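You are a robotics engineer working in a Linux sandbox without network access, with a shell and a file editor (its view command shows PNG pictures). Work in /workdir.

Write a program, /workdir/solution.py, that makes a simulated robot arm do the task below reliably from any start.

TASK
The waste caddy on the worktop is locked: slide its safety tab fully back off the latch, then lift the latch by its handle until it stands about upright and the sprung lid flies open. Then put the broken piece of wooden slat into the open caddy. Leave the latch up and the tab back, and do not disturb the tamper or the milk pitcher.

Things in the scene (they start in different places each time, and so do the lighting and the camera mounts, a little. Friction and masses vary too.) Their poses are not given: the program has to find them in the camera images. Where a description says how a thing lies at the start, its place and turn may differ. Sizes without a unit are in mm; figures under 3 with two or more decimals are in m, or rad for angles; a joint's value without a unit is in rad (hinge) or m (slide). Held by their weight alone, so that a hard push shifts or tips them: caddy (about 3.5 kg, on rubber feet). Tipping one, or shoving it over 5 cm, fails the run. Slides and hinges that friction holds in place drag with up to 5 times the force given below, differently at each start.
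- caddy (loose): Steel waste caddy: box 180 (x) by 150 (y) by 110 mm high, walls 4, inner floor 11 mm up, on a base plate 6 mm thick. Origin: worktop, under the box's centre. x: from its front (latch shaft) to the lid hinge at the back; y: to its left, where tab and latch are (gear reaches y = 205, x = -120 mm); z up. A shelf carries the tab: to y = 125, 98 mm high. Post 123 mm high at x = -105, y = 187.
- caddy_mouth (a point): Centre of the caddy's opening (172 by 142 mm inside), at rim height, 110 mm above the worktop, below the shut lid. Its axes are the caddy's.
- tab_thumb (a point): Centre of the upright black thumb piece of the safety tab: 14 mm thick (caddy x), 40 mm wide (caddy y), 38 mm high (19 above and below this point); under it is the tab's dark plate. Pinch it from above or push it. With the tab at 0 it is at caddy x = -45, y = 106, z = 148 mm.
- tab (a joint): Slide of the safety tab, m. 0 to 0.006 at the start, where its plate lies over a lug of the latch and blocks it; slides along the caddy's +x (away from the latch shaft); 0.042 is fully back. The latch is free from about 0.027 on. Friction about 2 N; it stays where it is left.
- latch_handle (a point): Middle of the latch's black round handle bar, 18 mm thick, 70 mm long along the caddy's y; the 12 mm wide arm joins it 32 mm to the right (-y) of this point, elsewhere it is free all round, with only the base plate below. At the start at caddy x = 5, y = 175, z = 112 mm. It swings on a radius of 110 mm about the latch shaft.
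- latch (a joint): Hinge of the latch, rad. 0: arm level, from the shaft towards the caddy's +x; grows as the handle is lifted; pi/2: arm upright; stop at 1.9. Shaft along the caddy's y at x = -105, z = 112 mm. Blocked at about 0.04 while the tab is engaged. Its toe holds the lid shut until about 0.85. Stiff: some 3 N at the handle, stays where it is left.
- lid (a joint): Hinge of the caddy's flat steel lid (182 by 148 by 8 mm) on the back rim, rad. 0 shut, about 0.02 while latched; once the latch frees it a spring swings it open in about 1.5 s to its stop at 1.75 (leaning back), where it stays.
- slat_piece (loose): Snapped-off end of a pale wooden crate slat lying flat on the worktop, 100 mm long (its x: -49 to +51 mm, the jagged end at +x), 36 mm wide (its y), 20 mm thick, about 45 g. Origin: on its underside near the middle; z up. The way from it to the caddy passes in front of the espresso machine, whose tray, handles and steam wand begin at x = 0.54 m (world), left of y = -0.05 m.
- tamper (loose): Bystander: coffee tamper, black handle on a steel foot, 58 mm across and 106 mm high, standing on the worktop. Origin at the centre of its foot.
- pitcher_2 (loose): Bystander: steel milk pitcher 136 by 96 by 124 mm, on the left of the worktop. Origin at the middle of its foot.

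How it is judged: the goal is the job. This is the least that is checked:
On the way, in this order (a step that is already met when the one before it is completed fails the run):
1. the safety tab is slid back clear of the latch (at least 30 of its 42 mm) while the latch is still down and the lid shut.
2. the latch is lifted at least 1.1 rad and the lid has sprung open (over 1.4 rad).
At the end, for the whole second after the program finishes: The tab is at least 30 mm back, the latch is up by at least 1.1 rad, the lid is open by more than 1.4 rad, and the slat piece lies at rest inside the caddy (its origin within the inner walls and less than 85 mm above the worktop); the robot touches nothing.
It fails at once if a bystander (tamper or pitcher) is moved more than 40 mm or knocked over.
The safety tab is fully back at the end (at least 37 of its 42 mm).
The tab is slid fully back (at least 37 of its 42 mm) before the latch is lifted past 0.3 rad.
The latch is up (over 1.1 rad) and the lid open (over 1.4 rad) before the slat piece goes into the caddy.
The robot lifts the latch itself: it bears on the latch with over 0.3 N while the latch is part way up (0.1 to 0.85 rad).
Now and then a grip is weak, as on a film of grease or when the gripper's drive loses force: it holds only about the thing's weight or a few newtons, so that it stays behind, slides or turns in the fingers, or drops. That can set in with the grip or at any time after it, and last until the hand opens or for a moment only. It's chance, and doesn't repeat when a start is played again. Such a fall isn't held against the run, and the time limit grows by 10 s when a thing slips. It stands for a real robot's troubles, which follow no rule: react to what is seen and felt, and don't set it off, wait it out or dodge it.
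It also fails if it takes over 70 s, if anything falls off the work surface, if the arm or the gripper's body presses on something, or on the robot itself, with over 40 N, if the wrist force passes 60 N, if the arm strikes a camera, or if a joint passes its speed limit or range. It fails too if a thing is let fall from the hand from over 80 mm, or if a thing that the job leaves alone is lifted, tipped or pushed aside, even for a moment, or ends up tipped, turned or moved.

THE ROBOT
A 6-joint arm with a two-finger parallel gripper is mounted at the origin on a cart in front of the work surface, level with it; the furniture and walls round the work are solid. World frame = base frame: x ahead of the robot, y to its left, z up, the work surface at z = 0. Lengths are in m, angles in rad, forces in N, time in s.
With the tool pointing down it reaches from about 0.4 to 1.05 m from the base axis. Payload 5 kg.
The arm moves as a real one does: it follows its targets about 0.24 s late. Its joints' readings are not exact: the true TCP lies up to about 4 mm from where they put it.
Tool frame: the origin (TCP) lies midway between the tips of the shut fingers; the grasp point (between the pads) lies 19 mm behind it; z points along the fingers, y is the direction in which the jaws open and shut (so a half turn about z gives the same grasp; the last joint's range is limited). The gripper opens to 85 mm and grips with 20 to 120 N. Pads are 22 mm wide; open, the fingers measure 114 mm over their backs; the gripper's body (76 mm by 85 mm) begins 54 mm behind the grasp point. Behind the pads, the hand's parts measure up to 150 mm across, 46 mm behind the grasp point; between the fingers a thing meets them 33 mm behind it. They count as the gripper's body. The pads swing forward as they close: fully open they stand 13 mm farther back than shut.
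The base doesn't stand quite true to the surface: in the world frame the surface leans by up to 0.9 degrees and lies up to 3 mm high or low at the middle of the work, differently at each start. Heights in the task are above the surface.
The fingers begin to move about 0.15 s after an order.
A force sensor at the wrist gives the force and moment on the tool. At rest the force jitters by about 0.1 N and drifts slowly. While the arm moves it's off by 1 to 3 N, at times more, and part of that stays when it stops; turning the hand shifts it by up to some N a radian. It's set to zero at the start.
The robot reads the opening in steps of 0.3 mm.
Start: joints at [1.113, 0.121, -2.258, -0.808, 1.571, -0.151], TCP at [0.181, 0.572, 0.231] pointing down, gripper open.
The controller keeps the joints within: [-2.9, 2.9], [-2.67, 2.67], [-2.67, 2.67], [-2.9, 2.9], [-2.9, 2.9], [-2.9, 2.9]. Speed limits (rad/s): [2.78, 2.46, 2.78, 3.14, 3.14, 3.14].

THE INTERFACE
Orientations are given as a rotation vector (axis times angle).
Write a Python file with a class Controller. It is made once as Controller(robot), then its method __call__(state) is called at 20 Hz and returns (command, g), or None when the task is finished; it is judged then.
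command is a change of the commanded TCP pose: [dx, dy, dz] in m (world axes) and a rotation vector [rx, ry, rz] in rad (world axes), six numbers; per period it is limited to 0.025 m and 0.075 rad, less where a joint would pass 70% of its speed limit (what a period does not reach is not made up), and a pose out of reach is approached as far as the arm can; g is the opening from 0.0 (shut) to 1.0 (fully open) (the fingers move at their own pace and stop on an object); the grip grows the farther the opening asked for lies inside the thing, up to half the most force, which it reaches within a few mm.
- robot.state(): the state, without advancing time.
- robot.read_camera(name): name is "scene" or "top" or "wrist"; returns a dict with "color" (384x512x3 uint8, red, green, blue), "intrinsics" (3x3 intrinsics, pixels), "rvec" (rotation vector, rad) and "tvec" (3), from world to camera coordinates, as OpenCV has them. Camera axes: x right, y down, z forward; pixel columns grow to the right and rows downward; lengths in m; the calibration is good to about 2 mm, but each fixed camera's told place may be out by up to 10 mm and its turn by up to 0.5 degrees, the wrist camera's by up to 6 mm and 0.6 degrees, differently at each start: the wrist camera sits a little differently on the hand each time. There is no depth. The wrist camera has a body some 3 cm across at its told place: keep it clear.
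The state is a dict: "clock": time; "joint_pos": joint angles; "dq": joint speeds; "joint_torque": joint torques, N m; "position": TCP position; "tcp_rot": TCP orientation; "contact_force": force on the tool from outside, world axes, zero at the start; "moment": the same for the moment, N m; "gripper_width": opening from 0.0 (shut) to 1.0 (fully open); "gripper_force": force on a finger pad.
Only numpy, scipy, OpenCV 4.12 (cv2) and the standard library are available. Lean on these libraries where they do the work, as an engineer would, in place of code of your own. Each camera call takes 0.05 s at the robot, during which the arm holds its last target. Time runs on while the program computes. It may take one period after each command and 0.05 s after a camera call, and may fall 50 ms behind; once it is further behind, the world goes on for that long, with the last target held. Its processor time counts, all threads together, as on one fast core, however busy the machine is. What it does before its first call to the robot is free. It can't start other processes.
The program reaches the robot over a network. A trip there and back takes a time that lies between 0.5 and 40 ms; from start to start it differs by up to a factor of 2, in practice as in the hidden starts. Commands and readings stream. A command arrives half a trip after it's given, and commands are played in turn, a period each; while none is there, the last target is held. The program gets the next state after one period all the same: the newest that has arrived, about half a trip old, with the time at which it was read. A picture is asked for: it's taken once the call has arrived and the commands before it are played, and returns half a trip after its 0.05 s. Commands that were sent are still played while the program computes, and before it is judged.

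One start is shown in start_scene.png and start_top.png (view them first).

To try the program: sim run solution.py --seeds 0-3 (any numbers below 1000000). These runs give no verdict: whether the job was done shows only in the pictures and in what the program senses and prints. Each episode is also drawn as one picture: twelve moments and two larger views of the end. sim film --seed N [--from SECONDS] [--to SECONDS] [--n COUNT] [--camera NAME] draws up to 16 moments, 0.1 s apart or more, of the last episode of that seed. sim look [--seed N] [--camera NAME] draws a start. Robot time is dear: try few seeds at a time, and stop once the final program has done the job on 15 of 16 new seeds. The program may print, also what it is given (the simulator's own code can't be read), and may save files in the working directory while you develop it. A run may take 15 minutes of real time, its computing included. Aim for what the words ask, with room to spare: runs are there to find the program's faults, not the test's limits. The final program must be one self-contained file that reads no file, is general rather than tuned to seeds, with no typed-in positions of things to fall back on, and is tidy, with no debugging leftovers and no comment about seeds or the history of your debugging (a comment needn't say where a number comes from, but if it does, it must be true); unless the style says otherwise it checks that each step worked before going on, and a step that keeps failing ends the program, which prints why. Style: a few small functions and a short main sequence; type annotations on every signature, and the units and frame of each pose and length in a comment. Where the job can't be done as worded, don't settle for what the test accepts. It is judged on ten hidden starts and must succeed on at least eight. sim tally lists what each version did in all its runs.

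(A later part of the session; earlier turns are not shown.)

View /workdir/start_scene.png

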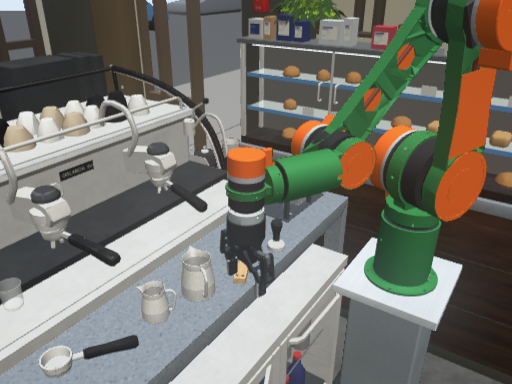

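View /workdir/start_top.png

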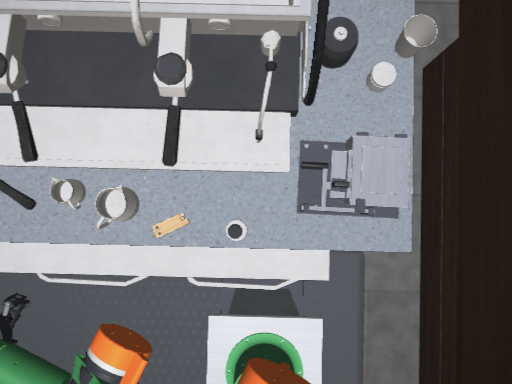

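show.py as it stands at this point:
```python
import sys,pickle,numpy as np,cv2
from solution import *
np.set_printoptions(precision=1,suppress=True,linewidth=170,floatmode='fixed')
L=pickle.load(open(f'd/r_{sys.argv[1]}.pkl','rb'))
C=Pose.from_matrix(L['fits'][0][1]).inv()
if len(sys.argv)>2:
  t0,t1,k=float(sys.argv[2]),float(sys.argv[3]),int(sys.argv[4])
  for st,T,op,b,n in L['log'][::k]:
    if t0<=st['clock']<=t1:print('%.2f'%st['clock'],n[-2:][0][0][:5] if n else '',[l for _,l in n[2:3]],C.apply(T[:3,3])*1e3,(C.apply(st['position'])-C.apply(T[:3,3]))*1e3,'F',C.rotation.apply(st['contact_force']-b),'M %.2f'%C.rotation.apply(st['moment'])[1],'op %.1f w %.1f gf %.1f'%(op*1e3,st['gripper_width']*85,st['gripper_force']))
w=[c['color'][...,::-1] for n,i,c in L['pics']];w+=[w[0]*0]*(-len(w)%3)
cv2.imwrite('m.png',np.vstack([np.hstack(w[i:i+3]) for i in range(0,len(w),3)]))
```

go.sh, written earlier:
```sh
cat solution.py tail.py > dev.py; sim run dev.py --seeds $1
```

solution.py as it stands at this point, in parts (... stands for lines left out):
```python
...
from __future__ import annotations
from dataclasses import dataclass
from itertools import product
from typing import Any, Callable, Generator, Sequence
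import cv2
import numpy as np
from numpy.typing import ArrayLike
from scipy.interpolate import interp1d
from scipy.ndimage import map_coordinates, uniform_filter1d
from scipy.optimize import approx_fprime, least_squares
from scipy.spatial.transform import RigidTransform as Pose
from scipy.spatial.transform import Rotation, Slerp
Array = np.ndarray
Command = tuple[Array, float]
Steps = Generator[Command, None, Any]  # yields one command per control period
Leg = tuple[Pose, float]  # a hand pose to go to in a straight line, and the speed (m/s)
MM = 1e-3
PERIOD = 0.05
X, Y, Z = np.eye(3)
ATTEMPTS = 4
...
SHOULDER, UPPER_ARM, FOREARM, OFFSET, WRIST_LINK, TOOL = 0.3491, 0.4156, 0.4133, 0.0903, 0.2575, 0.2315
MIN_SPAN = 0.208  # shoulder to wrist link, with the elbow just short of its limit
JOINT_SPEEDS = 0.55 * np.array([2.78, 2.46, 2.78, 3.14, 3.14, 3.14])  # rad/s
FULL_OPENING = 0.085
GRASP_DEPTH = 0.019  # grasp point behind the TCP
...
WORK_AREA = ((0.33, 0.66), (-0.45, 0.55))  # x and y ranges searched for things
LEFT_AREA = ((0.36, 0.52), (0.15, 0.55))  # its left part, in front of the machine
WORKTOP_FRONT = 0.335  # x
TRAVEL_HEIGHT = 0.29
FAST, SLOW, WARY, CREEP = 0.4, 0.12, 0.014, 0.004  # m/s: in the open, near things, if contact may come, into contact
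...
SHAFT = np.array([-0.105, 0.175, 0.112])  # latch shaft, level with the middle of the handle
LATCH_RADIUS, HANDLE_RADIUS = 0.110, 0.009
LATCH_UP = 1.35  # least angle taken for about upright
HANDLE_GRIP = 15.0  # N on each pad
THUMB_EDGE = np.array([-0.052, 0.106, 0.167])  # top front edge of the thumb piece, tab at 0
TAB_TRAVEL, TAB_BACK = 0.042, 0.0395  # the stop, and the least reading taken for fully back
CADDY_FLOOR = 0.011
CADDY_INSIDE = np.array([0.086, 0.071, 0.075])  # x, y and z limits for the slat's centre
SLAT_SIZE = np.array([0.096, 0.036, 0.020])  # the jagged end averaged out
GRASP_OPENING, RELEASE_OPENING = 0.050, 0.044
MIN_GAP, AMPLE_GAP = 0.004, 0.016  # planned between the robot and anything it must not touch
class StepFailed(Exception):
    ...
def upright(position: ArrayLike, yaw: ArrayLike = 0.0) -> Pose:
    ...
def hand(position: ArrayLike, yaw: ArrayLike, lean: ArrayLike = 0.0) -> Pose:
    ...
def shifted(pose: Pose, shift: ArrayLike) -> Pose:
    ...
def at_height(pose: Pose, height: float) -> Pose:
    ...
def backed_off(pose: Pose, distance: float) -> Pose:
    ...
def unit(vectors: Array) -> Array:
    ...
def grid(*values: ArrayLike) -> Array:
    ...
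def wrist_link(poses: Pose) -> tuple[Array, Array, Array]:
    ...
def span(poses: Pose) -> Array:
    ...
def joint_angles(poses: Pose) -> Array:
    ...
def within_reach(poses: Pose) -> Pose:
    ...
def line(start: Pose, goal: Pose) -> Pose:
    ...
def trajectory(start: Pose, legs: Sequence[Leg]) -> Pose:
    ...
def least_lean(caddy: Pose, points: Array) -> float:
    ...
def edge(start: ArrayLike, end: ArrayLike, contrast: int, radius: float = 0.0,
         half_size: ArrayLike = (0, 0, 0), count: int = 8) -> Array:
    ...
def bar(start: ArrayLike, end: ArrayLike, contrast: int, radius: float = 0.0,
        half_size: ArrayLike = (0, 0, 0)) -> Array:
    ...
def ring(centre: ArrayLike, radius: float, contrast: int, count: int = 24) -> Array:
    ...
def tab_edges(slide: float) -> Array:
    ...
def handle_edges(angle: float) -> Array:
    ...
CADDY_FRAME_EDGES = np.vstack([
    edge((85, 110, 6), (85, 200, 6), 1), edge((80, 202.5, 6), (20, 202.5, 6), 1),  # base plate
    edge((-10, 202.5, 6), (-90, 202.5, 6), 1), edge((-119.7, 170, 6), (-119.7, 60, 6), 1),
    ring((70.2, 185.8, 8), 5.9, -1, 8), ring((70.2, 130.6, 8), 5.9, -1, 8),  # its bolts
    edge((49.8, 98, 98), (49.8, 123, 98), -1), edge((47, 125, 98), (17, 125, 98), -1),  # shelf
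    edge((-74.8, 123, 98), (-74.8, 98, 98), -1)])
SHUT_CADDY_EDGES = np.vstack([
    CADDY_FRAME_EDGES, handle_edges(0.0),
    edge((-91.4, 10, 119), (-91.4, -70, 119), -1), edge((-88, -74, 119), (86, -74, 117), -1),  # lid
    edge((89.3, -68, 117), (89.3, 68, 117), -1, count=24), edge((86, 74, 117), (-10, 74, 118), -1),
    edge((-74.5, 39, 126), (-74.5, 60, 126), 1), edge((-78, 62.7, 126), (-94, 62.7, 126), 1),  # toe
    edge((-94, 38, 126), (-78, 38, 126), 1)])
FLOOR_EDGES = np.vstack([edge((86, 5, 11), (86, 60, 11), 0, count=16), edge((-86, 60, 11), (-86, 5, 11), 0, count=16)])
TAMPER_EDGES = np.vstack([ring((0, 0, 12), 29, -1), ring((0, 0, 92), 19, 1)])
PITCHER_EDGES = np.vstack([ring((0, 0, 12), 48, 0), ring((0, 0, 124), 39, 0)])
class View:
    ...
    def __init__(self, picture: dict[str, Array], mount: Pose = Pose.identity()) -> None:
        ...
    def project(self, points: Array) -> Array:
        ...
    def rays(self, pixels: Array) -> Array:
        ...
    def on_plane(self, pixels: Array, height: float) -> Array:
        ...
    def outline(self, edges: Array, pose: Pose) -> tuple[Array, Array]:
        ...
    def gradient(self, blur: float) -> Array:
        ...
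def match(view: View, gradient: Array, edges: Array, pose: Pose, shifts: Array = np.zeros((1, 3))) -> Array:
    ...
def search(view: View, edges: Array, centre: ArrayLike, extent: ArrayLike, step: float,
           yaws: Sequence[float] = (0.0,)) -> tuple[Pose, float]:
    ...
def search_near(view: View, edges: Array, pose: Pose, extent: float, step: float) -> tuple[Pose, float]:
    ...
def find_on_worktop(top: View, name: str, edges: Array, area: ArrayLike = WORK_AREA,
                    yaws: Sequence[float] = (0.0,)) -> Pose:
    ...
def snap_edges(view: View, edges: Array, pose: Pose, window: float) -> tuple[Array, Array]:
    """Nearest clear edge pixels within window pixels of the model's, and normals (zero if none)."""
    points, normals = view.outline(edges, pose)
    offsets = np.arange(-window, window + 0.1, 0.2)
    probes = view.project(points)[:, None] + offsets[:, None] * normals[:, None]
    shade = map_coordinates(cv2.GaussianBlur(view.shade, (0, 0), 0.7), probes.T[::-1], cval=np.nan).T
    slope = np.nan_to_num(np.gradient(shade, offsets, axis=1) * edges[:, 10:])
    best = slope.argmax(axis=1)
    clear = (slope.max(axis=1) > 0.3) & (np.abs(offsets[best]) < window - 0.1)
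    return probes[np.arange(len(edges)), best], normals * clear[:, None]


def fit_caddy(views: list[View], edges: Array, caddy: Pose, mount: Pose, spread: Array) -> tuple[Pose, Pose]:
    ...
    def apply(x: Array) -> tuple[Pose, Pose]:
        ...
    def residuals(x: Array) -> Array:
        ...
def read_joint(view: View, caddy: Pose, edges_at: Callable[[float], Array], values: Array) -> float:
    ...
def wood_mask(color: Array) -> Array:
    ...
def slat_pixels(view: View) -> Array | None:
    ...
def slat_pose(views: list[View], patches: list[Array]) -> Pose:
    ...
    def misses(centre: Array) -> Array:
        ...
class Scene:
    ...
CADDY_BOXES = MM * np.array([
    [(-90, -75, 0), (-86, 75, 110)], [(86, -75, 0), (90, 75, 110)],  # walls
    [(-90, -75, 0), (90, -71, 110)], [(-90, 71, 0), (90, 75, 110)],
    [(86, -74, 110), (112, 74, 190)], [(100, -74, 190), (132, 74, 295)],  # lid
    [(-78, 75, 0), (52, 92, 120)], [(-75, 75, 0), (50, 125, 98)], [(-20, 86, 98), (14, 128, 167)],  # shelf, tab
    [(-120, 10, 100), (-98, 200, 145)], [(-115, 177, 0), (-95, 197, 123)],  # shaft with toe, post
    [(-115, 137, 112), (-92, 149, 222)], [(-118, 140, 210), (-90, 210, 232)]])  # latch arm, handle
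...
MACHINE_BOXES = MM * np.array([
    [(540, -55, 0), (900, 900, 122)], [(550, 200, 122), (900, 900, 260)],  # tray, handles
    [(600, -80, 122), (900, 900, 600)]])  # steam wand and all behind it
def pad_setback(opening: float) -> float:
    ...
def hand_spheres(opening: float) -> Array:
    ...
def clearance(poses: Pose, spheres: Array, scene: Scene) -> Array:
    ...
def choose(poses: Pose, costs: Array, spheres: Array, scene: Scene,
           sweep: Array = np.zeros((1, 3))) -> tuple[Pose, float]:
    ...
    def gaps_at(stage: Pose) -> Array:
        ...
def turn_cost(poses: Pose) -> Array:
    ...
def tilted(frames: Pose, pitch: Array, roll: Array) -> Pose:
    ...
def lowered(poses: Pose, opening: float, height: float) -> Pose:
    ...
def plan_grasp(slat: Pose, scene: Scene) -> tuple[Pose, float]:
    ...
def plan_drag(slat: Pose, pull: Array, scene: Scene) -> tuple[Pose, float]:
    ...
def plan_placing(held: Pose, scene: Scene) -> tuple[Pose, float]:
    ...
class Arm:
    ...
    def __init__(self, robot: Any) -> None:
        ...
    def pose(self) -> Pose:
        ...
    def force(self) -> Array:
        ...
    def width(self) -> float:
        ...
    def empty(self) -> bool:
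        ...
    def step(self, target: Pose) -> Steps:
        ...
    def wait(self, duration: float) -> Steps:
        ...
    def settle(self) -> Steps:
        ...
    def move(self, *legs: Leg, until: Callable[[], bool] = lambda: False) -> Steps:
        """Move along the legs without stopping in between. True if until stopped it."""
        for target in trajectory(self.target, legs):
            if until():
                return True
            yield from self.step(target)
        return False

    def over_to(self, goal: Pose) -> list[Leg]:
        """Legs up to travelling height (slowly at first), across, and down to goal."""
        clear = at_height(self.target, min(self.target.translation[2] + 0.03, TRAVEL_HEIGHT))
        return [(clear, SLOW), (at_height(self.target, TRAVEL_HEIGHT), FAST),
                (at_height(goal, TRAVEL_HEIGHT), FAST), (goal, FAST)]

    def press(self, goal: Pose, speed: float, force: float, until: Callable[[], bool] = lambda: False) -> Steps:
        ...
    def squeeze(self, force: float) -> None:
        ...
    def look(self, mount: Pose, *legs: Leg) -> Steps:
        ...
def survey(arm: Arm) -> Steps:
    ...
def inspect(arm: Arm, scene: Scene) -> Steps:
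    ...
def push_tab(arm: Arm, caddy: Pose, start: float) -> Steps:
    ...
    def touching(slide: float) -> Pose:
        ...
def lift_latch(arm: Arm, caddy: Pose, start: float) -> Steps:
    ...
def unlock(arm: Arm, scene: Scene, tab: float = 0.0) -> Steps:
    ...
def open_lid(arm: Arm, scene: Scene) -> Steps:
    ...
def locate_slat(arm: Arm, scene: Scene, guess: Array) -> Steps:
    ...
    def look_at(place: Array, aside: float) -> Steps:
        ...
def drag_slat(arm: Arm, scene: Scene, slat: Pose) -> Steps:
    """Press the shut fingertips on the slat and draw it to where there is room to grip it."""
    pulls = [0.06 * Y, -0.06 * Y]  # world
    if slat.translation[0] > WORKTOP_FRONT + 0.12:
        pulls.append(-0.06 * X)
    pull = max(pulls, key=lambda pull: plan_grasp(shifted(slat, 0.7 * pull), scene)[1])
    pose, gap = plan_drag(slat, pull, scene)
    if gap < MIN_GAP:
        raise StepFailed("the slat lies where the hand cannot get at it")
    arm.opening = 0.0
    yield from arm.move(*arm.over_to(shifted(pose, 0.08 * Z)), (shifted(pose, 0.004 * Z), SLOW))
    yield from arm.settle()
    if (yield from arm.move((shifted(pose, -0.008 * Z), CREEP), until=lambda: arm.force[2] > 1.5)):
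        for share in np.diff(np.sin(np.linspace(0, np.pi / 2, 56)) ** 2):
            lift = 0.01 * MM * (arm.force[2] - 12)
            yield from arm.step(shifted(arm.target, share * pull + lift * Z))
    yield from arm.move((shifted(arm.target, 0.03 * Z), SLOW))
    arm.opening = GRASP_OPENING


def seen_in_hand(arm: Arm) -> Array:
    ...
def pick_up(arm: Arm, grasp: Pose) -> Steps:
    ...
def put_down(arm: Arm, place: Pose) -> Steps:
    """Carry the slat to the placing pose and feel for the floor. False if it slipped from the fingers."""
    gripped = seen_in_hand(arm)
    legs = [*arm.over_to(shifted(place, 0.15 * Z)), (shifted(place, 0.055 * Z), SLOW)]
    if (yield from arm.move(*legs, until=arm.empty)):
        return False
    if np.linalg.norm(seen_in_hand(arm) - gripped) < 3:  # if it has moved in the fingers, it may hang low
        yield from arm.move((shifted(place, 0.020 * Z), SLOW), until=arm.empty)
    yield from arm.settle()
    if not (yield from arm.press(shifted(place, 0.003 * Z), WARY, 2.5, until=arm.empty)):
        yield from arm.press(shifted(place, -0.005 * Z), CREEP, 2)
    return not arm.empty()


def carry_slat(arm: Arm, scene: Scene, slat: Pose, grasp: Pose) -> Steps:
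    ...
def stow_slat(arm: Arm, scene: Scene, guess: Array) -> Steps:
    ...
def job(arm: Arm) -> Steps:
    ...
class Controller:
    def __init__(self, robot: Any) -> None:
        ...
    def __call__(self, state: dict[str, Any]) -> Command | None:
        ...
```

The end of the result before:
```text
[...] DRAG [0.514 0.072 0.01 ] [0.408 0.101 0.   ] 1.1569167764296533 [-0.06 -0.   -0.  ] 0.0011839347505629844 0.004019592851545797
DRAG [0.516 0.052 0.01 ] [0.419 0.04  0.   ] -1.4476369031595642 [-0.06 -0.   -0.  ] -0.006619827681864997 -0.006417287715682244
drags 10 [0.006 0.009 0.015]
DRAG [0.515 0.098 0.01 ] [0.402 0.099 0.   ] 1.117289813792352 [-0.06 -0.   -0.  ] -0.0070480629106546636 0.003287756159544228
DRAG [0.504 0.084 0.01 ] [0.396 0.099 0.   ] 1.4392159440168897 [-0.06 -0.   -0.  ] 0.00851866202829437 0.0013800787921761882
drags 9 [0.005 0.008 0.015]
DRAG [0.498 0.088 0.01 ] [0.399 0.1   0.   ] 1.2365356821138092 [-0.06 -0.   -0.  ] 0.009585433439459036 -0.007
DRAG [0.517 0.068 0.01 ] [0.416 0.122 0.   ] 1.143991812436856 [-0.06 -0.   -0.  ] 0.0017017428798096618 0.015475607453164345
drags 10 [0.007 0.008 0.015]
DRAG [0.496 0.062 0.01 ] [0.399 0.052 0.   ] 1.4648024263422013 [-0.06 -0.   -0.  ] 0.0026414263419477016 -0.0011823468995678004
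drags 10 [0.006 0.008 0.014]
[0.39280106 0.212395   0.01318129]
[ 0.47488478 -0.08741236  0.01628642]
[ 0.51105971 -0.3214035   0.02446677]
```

```bash
cd /workdir; sim run solution.py --seeds 1000-1007 | cut -c1-170
```

```text
seed 1000: ran (47.35 s, 2.3 s of it while the program computed)
  peaks (forces smoothed over 0.04 s; joint_speed as a share of its limit): {'wrist_N': 18.48, 'joint_speed': 0.59}
  printed:
    tab at 42.0 mm, latch at 0.01 rad, lid not open
    tab at 42.0 mm, latch at 1.59 rad, lid open
    done: the slat lies in the open caddy
seed 1001: ran (46.82 s, 2.27 s of it while the program computed)
  peaks (forces smoothed over 0.04 s; joint_speed as a share of its limit): {'wrist_N': 19.43, 'joint_speed': 0.57}
  printed:
    tab at 42.5 mm, latch at 0.01 rad, lid not open
    tab at 42.5 mm, latch at 1.56 rad, lid open
    done: the slat lies in the open caddy
seed 1002: ran (45.93 s, 2.36 s of it while the program computed)
  peaks (forces smoothed over 0.04 s; joint_speed as a share of its limit): {'wrist_N': 39.64, 'joint_speed': 0.54}
  printed:
    tab at 42.0 mm, latch at 0.01 rad, lid not open
    tab at 41.5 mm, latch at 1.57 rad, lid open
    done: the slat lies in the open caddy
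seed 1003: ran (45.54 s, 2.29 s of it while the program computed)
  peaks (forces smoothed over 0.04 s; joint_speed as a share of its limit): {'wrist_N': 16.36, 'joint_speed': 0.56}
  printed:
    tab at 42.0 mm, latch at 0.01 rad, lid not open
    tab at 42.5 mm, latch at 1.56 rad, lid open
    done: the slat lies in the open caddy
seed 1004: ran (44.69 s, 2.12 s of it while the program computed)
  peaks (forces smoothed over 0.04 s; joint_speed as a share of its limit): {'wrist_N': 24.96, 'joint_speed': 0.55}
  printed:
    tab at 42.0 mm, latch at 0.01 rad, lid not open
    tab at 42.0 mm, latch at 1.56 rad, lid open
    done: the slat lies in the open caddy
seed 1005: ran (45.7 s, 2.31 s of it while the program computed)
  peaks (forces smoothed over 0.04 s; joint_speed as a share of its limit): {'wrist_N': 16.46, 'joint_speed': 0.55}
  printed:
    tab at 42.0 mm, latch at 0.01 rad, lid not open
    tab at 42.0 mm, latch at 1.56 rad, lid open
    done: the slat lies in the open caddy
seed 1006: ran (47.11 s, 2.17 s of it while the program computed)
  peaks (forces smoothed over 0.04 s; joint_speed as a share of its limit): {'wrist_N': 17.18, 'joint_speed': 0.55}
  printed:
    tab at 42.5 mm, latch at 0.01 rad, lid not open
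    tab at 42.5 mm, latch at 1.57 rad, lid open
    done: the slat lies in the open caddy
seed 1007: ran (50.78 s, 2.26 s of it while the program computed)
  peaks (forces smoothed over 0.04 s; joint_speed as a share of its limit): {'wrist_N': 16.58, 'joint_speed': 0.56}
  printed:
    tab at 42.0 mm, latch at 0.01 rad, lid not open
    tab at 42.0 mm, latch at 1.57 rad, lid open
    done: the slat lies in the open caddy
seed 1000 drawn, picture: /workdir/pics/film_39_1000.png
seed 1001 drawn, picture: /workdir/pics/film_39_1001.png
seed 1002 drawn, picture: /workdir/pics/film_39_1002.png
seed 1003 drawn, picture: /workdir/pics/film_39_1003.png
seed 1004 drawn, picture: /workdir/pics/film_39_1004.png
seed 1005 drawn, picture: /workdir/pics/film_39_1005.png
seed 1006 drawn, picture: /workdir/pics/film_39_1006.png
seed 1007 drawn, picture: /workdir/pics/film_39_1007.png
8 run
```

```bash
cd /workdir; cp pics/film_39_1002.png f1002.png; sh go.sh 1002 | tee o2.txt | cut -c1-150; k=$(grep '  log' o2.txt | tail -1 | awk '{print $2}'); python3 - $k <<'E'
import sys,pickle,numpy as np
np.set_printoptions(precision=1,suppress=True)
L=pickle.load(open(f'd/r_{sys.argv[1]}.pkl','rb'))
for st,T,op,b,n in L['log']:
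    F=st['contact_force']-b
    if np.linalg.norm(F)>15:print('%.2f'%st['clock'],[a for a,_ in n[1:]],F,st['position']*1e3,T[:3,3]*1e3,'%.1f %.1f'%(st['gripper_width']*85,st['gripper_force']))
E
```

View /workdir/f1002.png

```text
seed 1002: ran (45.84 s, 2.22 s of it while the program computed)
  peaks (forces smoothed over 0.04 s; joint_speed as a share of its limit): {'wrist_N': 40.11, 'joint_speed': 0.54}
  printed:
    0.0 survey
      fit [ 486.5131 -283.7174    1.4437] [-0.0075  0.0074  0.0107] [-0.7842 -1.8465  5.1329] [ 0.0078  0.0022 -0.0027] [0.84, 0.74, 0.68]
    8.0 unlock/push_tab
    14.1 unlock/inspect
      fit [ 486.2434 -283.5729    1.3576] [-0.0077  0.0076  0.0095] [0.8]
    tab at 42.0 mm, latch at 0.01 rad, lid not open
    15.4 open_lid/lift_latch
    22.8 open_lid/inspect
      fit [ 486.4294 -283.6651    1.3142] [-0.0077  0.0077  0.0117] [0.85]
    tab at 41.5 mm, latch at 1.57 rad, lid open
    24.1 stow_slat/locate_slat
      slat [412.7081 142.1601   9.5264] 1.00
      choose [0.4127 0.1422 0.0022] [-2.1383  0.     -3.1416] gap 41.1
      choose [ 0.4655 -0.2827  0.0253] [-1.5554  0.1155  2.9513] gap 15.1
    27.2 stow_slat/carry_slat
      inhand [268.2542 263.4638]
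      inhand [268.2175 263.7874]
    41.3 stow_slat/locate_slat
      slat [ 466.9186 -283.2707   21.8408] 1.54
    done: the slat lies in the open caddy
    44.5 
    log b9c23f
seed 1002 drawn, picture: /workdir/pics/film_40_1002.png
1 run
33.36 ['stow_slat', 'carry_slat', 'put_down', 'move', 'step'] [ 4.3  1.9 19.6] [413.5 142.5   3.5] [412.7 142.2   8.6] 34.3 62.3
33.41 ['stow_slat', 'carry_slat', 'put_down', 'move', 'step'] [ 8.1  2.5 35.8] [413.3 142.5   3.4] [412.7 142.2  11.8] 34.3 64.3
33.46 ['stow_slat', 'carry_slat', 'put_down', 'move', 'step'] [ 9.3  2.8 42. ] [412.9 142.5   3.5] [412.7 142.2  16.2] 34.3 65.2
33.51 ['stow_slat', 'carry_slat', 'put_down', 'move', 'step'] [ 7.4  2.1 33.2] [412.2 142.4   3.6] [412.7 142.2  21.9] 34.3 64.1
```

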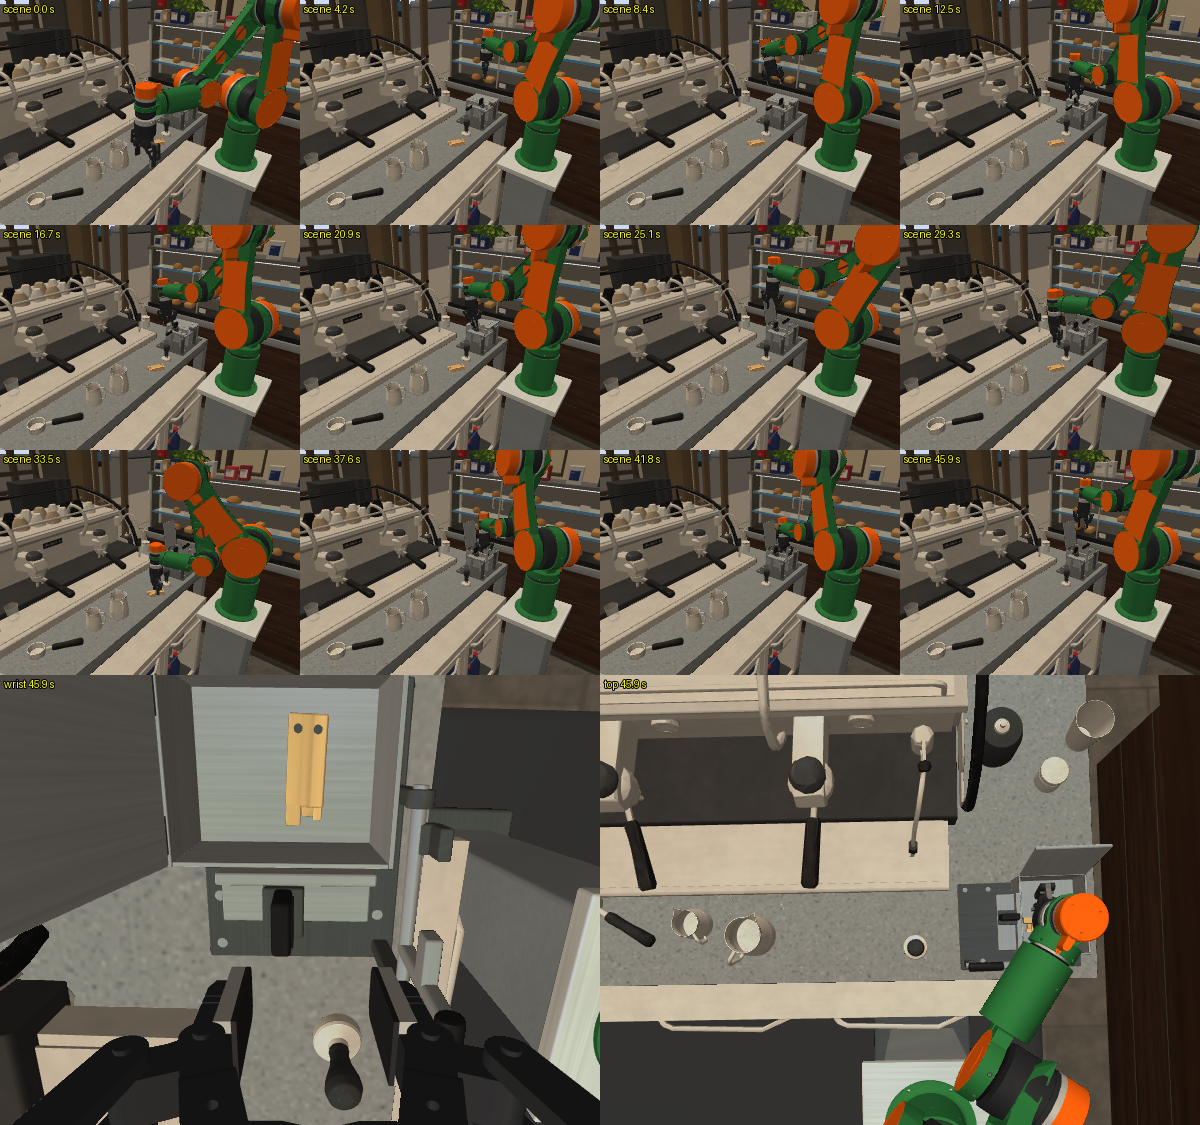

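```bash
cd /workdir; python3 - <<'E'
s=open('solution.py').read()
def rep(a,b):
    global s
    assert a in s,a
    s=s.replace(a,b)
rep("    legs = [*arm.over_to(shifted(place, 0.15 * Z)), (shifted(place, 0.055 * Z), SLOW)]\n","    legs = [arm.lift_off(), *arm.over_to(shifted(place, 0.15 * Z)), (shifted(place, 0.055 * Z), SLOW)]\n")
rep("    yield from arm.move((shifted(arm.target, 0.03 * Z), SLOW))\n    arm.opening = GRASP_OPENING","    yield from arm.move(arm.lift_off())\n    arm.opening = GRASP_OPENING")
rep("    def over_to(",'''    def lift_off(self) -> Leg:
        """A gentle leg out of contact: the joints lag unequally, so a brisk start makes the hand dip."""
        return shifted(self.target, 0.008 * Z), WARY

    def over_to(''')
rep("    yield from arm.move(arm.lift_off())\n    arm.opening = GRASP_OPENING","    yield from arm.move(arm.lift_off(), (shifted(arm.target, 0.03 * Z), SLOW))\n    arm.opening = GRASP_OPENING")
rep('"""Nearest clear edge pixels within','"""Strongest clear edge pixels within')
open('solution.py','w').write(s)
E
sh go.sh 1002 | tee o2.txt | grep -e peaks -e done -e seed; k=$(grep '  log' o2.txt | tail -1 | awk '{print $2}'); python3 show.py $k 32.8 34.4 2 | cut -c1-130
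```

```text
seed 1002: ran (46.23 s, 2.2 s of it while the program computed)
  peaks (forces smoothed over 0.04 s; joint_speed as a share of its limit): {'wrist_N': 21.28, 'joint_speed': 0.54}
    done: the slat lies in the open caddy
seed 1002 drawn, picture: /workdir/pics/film_41_1002.png
32.88 wait [803] [-69.3 426.6   3.8] [0.2 0.3 0.7] F [-0.0 -0.0 -0.1] M -0.03 op 0.0 w 45.2 gf 0.0
32.98 wait [803] [-69.3 426.6   3.8] [0.7 0.3 1.3] F [-3.1 -1.1 10.4] M 0.46 op 0.0 w 34.6 gf 58.6
33.08 wait [803] [-69.3 426.6   3.8] [0.8 0.4 1.3] F [0.8 0.4 5.2] M -0.24 op 0.0 w 34.3 gf 60.4
33.24 move [803] [-69.3 426.6   4.0] [0.8 0.4 1.0] F [ 0.8  0.6 11.8] M -0.27 op 0.0 w 34.3 gf 61.1
33.34 move [803] [-69.3 426.6   4.6] [0.8 0.4 0.5] F [ 0.8  0.6 11.6] M -0.26 op 0.0 w 34.3 gf 61.1
33.44 move [803] [-69.3 426.6   5.4] [ 0.8  0.4 -0.4] F [ 4.2  1.5 19.4] M -0.97 op 0.0 w 34.3 gf 62.2
33.54 move [803] [-69.3 426.6   6.6] [ 0.6  0.3 -1.5] F [ 4.6  0.9 20.6] M -1.09 op 0.0 w 34.3 gf 62.4
33.64 move [803] [-69.3 426.6   8.0] [ 0.1  0.3 -2.8] F [2.5 0.5 9.6] M -0.62 op 0.0 w 34.3 gf 61.0
33.74 move [803] [-69.3 426.5   9.7] [-0.4  0.3 -4.2] F [ 0.4 -0.1  0.8] M -0.14 op 0.0 w 34.3 gf 59.8
33.84 move [803] [-69.4 426.5  13.6] [-0.5  0.3 -7.0] F [ 0.2 -0.1 -0.6] M -0.04 op 0.0 w 34.3 gf 59.7
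33.94 move [803] [-69.4 426.5  20.2] [ -0.5   0.3 -12.0] F [-0.0  0.1 -0.7] M -0.04 op 0.0 w 34.3 gf 59.7
34.04 move [803] [-69.5 426.4  31.8] [ -1.1   0.3 -21.8] F [ 0.5  0.3 -1.3] M -0.05 op 0.0 w 34.3 gf 59.6
34.14 move [803] [-69.6 426.2  49.2] [ -1.9   0.3 -35.7] F [-0.2 -0.1 -1.1] M -0.06 op 0.0 w 34.3 gf 59.6
34.24 move [803] [-69.8 426.1  71.7] [ -2.5   0.3 -51.2] F [-0.8  0.1 -1.5] M -0.08 op 0.0 w 34.3 gf 59.6
34.34 move [803] [-70.0 425.9  98.8] [ -2.3   0.5 -65.9] F [-0.3 -0.2 -1.8] M -0.10 op 0.0 w 34.3 gf 59.7
```

```bash
cd /workdir; sim run solution.py --seeds 2000-2007 > f1.txt; grep -v drawn f1.txt | grep -v printed | cut -c1-170
```

```bash
cd /workdir; sim run solution.py --seeds 2008-2015 > f2.txt; grep -v drawn f2.txt | grep -v printed | cut -c1-170
```

```text
seed 2000: ran (63.45 s, 2.61 s of it while the program computed)
  peaks (forces smoothed over 0.04 s; joint_speed as a share of its limit): {'wrist_N': 15.73, 'joint_speed': 0.55}
    tab at 32.5 mm, latch at 0.01 rad, lid not open
    tab at 32.5 mm, latch at 0.01 rad, lid not open
    tab at 42.0 mm, latch at 0.01 rad, lid not open
    tab at 42.0 mm, latch at 1.56 rad, lid open
    done: the slat lies in the open caddy
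seed 2001: ran (46.82 s, 2.29 s of it while the program computed)
  peaks (forces smoothed over 0.04 s; joint_speed as a share of its limit): {'wrist_N': 15.27, 'joint_speed': 0.56}
    tab at 42.0 mm, latch at 0.01 rad, lid not open
    tab at 42.0 mm, latch at 1.57 rad, lid open
    done: the slat lies in the open caddy
seed 2002: ran (46.88 s, 2.24 s of it while the program computed)
  peaks (forces smoothed over 0.04 s; joint_speed as a share of its limit): {'wrist_N': 16.42, 'joint_speed': 0.54}
    tab at 42.0 mm, latch at 0.01 rad, lid not open
    tab at 42.0 mm, latch at 1.59 rad, lid open
    done: the slat lies in the open caddy
seed 2003: ran (47.73 s, 2.4 s of it while the program computed)
  peaks (forces smoothed over 0.04 s; joint_speed as a share of its limit): {'wrist_N': 16.3, 'joint_speed': 0.55}
    tab at 42.5 mm, latch at 0.01 rad, lid not open
    tab at 42.5 mm, latch at 1.56 rad, lid open
    done: the slat lies in the open caddy
seed 2004: ran (45.88 s, 2.29 s of it while the program computed)
  peaks (forces smoothed over 0.04 s; joint_speed as a share of its limit): {'wrist_N': 15.9, 'joint_speed': 0.56}
    tab at 42.0 mm, latch at 0.01 rad, lid not open
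    tab at 42.0 mm, latch at 1.57 rad, lid open
    done: the slat lies in the open caddy
seed 2005: ran (47.07 s, 2.23 s of it while the program computed)
  peaks (forces smoothed over 0.04 s; joint_speed as a share of its limit): {'wrist_N': 17.59, 'joint_speed': 0.56}
    tab at 42.0 mm, latch at 0.01 rad, lid not open
    tab at 42.0 mm, latch at 1.56 rad, lid open
    done: the slat lies in the open caddy
seed 2006: ran (46.69 s, 2.22 s of it while the program computed)
  peaks (forces smoothed over 0.04 s; joint_speed as a share of its limit): {'wrist_N': 18.49, 'joint_speed': 0.55}
    tab at 42.5 mm, latch at 0.00 rad, lid not open
    tab at 42.5 mm, latch at 1.56 rad, lid open
    done: the slat lies in the open caddy
seed 2007: ran (58.43 s, 3.08 s of it while the program computed)
  peaks (forces smoothed over 0.04 s; joint_speed as a share of its limit): {'wrist_N': 19.48, 'joint_speed': 0.54}
    tab at 42.0 mm, latch at 0.01 rad, lid not open
    tab at 42.0 mm, latch at 1.57 rad, lid open
    the slat slipped from the fingers
    done: the slat lies in the open caddy
8 run
```

```text
seed 2008: ran (46.13 s, 2.27 s of it while the program computed)
  peaks (forces smoothed over 0.04 s; joint_speed as a share of its limit): {'wrist_N': 16.6, 'joint_speed': 0.56}
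    tab at 42.0 mm, latch at 0.01 rad, lid not open
    tab at 42.5 mm, latch at 1.56 rad, lid open
    done: the slat lies in the open caddy
seed 2009: ran (46.8 s, 2.23 s of it while the program computed)
  peaks (forces smoothed over 0.04 s; joint_speed as a share of its limit): {'wrist_N': 15.57, 'joint_speed': 0.56}
    tab at 42.5 mm, latch at 0.01 rad, lid not open
    tab at 42.5 mm, latch at 1.56 rad, lid open
    done: the slat lies in the open caddy
seed 2010: ran (56.23 s, 3.01 s of it while the program computed)
  peaks (forces smoothed over 0.04 s; joint_speed as a share of its limit): {'wrist_N': 14.47, 'joint_speed': 0.56}
    tab at 42.0 mm, latch at 0.01 rad, lid not open
    tab at 42.0 mm, latch at 1.56 rad, lid open
    the slat slipped from the fingers
    done: the slat lies in the open caddy
seed 2011: ran (46.43 s, 2.25 s of it while the program computed)
  peaks (forces smoothed over 0.04 s; joint_speed as a share of its limit): {'wrist_N': 16.92, 'joint_speed': 0.55}
    tab at 42.0 mm, latch at 0.00 rad, lid not open
    tab at 42.0 mm, latch at 1.56 rad, lid open
    done: the slat lies in the open caddy
seed 2012: ran (46.73 s, 2.24 s of it while the program computed)
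  peaks (forces smoothed over 0.04 s; joint_speed as a share of its limit): {'wrist_N': 15.46, 'joint_speed': 0.57}
    tab at 41.5 mm, latch at 0.00 rad, lid not open
    tab at 42.0 mm, latch at 1.57 rad, lid open
    done: the slat lies in the open caddy
seed 2013: ran (47.35 s, 2.23 s of it while the program computed)
  peaks (forces smoothed over 0.04 s; joint_speed as a share of its limit): {'wrist_N': 21.95, 'joint_speed': 0.54}
    tab at 42.0 mm, latch at 0.01 rad, lid not open
    tab at 42.0 mm, latch at 1.56 rad, lid open
    done: the slat lies in the open caddy
seed 2014: ran (46.58 s, 2.16 s of it while the program computed)
  peaks (forces smoothed over 0.04 s; joint_speed as a share of its limit): {'wrist_N': 14.34, 'joint_speed': 0.58}
    tab at 42.0 mm, latch at 0.00 rad, lid not open
    tab at 42.0 mm, latch at 1.57 rad, lid open
    done: the slat lies in the open caddy
seed 2015: ran (46.1 s, 2.23 s of it while the program computed)
  peaks (forces smoothed over 0.04 s; joint_speed as a share of its limit): {'wrist_N': 15.32, 'joint_speed': 0.56}
    tab at 42.0 mm, latch at 0.01 rad, lid not open
    tab at 41.5 mm, latch at 1.57 rad, lid open
    done: the slat lies in the open caddy
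8 run
```

```bash
cd /workdir; sh go.sh 2000 | tee o2.txt | grep -e peaks -e done -e seed -e 'tab at'; k=$(grep '  log' o2.txt | tail -1 | awk '{print $2}'); python3 show.py $k 10 14.4 4 | cut -c1-130; python3 - $k <<'E'
import sys,pickle,numpy as np,cv2
from solution import *
np.set_printoptions(precision=2,suppress=True,linewidth=200)
L=pickle.load(open(f'd/r_{sys.argv[1]}.pkl','rb'));m=Pose.from_matrix(L['fits'][0][2]);out=[]
for n,C,_ in L['fits'][1:]:
    v=View(L['pics'][n-1][2],m);C=Pose.from_matrix(C);g=v.gradient(1.2)
    print(np.array([match(v,g,tab_edges(x*MM),C)[0] for x in range(26,46)]))
    I=cv2.resize(v.color[...,::-1],None,fx=4,fy=4,interpolation=cv2.INTER_CUBIC)
    for u in v.project(v.outline(tab_edges(.042),C)[0]):cv2.circle(I,tuple(np.round(u*4+1.5).astype(int)),1,(0,0,255),-1)
    out.append(I[250:750,750:1250])
cv2.imwrite('m.png',np.hstack(out))
E
```

View /workdir/m.png

```text
seed 2000: ran (50.62 s, 2.34 s of it while the program computed)
  peaks (forces smoothed over 0.04 s; joint_speed as a share of its limit): {'wrist_N': 15.65, 'joint_speed': 0.55}
    tab at 42.0 mm, latch at 0.01 rad, lid not open
    tab at 42.0 mm, latch at 1.56 rad, lid open
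    done: the slat lies in the open caddy
seed 2000 drawn, picture: /workdir/pics/film_58_2000.png
10.12 wait [655] [-37.5 106.0 147.0] [-0.0  0.3  1.7] F [ 0.8 -0.2 -0.1] M -0.01 op 45.0 w 44.9 gf 0.0
10.32 wait [655] [-37.5 106.0 147.0] [ 0.7 -0.4  2.3] F [1.0 0.1 0.2] M -0.01 op 45.0 w 44.9 gf 0.0
10.53 move [656] [-35.3 106.0 147.0] [-1.8 -0.2  1.2] F [ 0.1  0.1 -0.0] M -0.00 op 45.0 w 44.9 gf 0.0
10.72 move [656] [-29.5 106.0 147.0] [-7.9  0.2 -0.5] F [-0.4  0.0 -0.3] M 0.01 op 45.0 w 44.9 gf 0.0
10.93 move [656] [-21.5 106.0 147.0] [-10.7  -0.2   0.1] F [-0.1  0.1  0.0] M -0.01 op 45.0 w 44.9 gf 0.0
11.12 move [656] [-13.5 106.0 147.0] [-11.3  -0.1   0.1] F [-6.7  0.7  3.1] M 1.25 op 45.0 w 44.9 gf 3.2
11.32 move [656] [ -5.5 106.0 147.0] [-11.6   0.0  -0.0] F [-6.3 -0.1  4.5] M 1.31 op 45.0 w 45.2 gf 3.2
11.53 move [656] [  2.4 106.0 147.0] [-11.6   0.0  -0.0] F [-6.5  0.2  4.7] M 1.32 op 45.0 w 45.2 gf 3.2
11.72 move [656] [  8.0 106.0 147.0] [-9.2  0.0 -0.0] F [-6.6  0.8  5.0] M 1.31 op 45.0 w 45.2 gf 3.2
11.93 move [656] [ 10.0 106.0 147.0] [-4.5  0.1 -0.1] F [-6.9  0.8  5.0] M 1.30 op 45.0 w 45.2 gf 3.2
12.12 move [657] [ 10.1 106.0 147.0] [-1.1  0.1 -0.1] F [-6.4  0.7  5.2] M 1.29 op 45.0 w 45.2 gf 3.2
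12.32 move [657] [ 10.4 106.0 147.0] [-0.5  0.1 -0.1] F [-6.4 -0.2  4.2] M 1.26 op 45.0 w 45.2 gf 3.2
12.53 move [657] [ 10.8 106.0 147.0] [-0.6  0.1 -0.1] F [-6.4 -0.3  3.7] M 1.25 op 45.0 w 45.2 gf 3.2
12.72 move [657] [ 11.2 106.0 147.0] [-0.6  0.1 -0.1] F [-6.5 -0.1  3.7] M 1.26 op 45.0 w 45.2 gf 3.2
12.93 move [657] [ 11.6 106.0 147.0] [-0.6  0.1 -0.1] F [-6.4 -0.3  3.7] M 1.26 op 45.0 w 45.2 gf 3.2
13.12 move [657] [ 12.0 106.0 147.0] [-0.6  0.1 -0.1] F [-6.4 -0.3  3.7] M 1.26 op 45.0 w 45.2 gf 3.2
13.32 move [657] [ 12.4 106.0 147.0] [-0.6  0.1 -0.1] F [-6.3 -0.2  3.8] M 1.26 op 45.0 w 45.2 gf 3.2
13.53 move [657] [ 12.8 106.0 147.0] [-0.6  0.1 -0.1] F [-6.4 -0.2  3.9] M 1.26 op 45.0 w 45.2 gf 3.2
13.72 move [657] [ 13.2 106.0 147.0] [-0.6  0.1 -0.1] F [-6.5 -0.0  3.8] M 1.26 op 45.0 w 45.2 gf 3.2
13.93 move [657] [ 13.6 106.0 147.0] [-0.6  0.1 -0.1] F [-6.4 -0.1  3.9] M 1.26 op 45.0 w 45.2 gf 3.2
14.12 press [657] [ 13.2 106.1 146.8] [ 0.2 -0.0  0.0] F [-9.9  0.4  6.5] M 1.96 op 45.0 w 45.2 gf 4.9
14.32 move [658] [  9.8 106.1 146.8] [ 3.6  0.0 -0.0] F [-12.8   1.2   8.9] M 2.55 op 45.0 w 45.2 gf 6.3
[0.   0.   0.   0.03 0.15 0.22 0.35 0.4  0.38 0.33 0.15 0.03 0.02 0.06 0.2  0.34 0.43 0.31 0.1  0.02]
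[0.   0.   0.   0.03 0.17 0.25 0.39 0.42 0.39 0.33 0.16 0.03 0.02 0.06 0.21 0.36 0.46 0.36 0.12 0.03]
```

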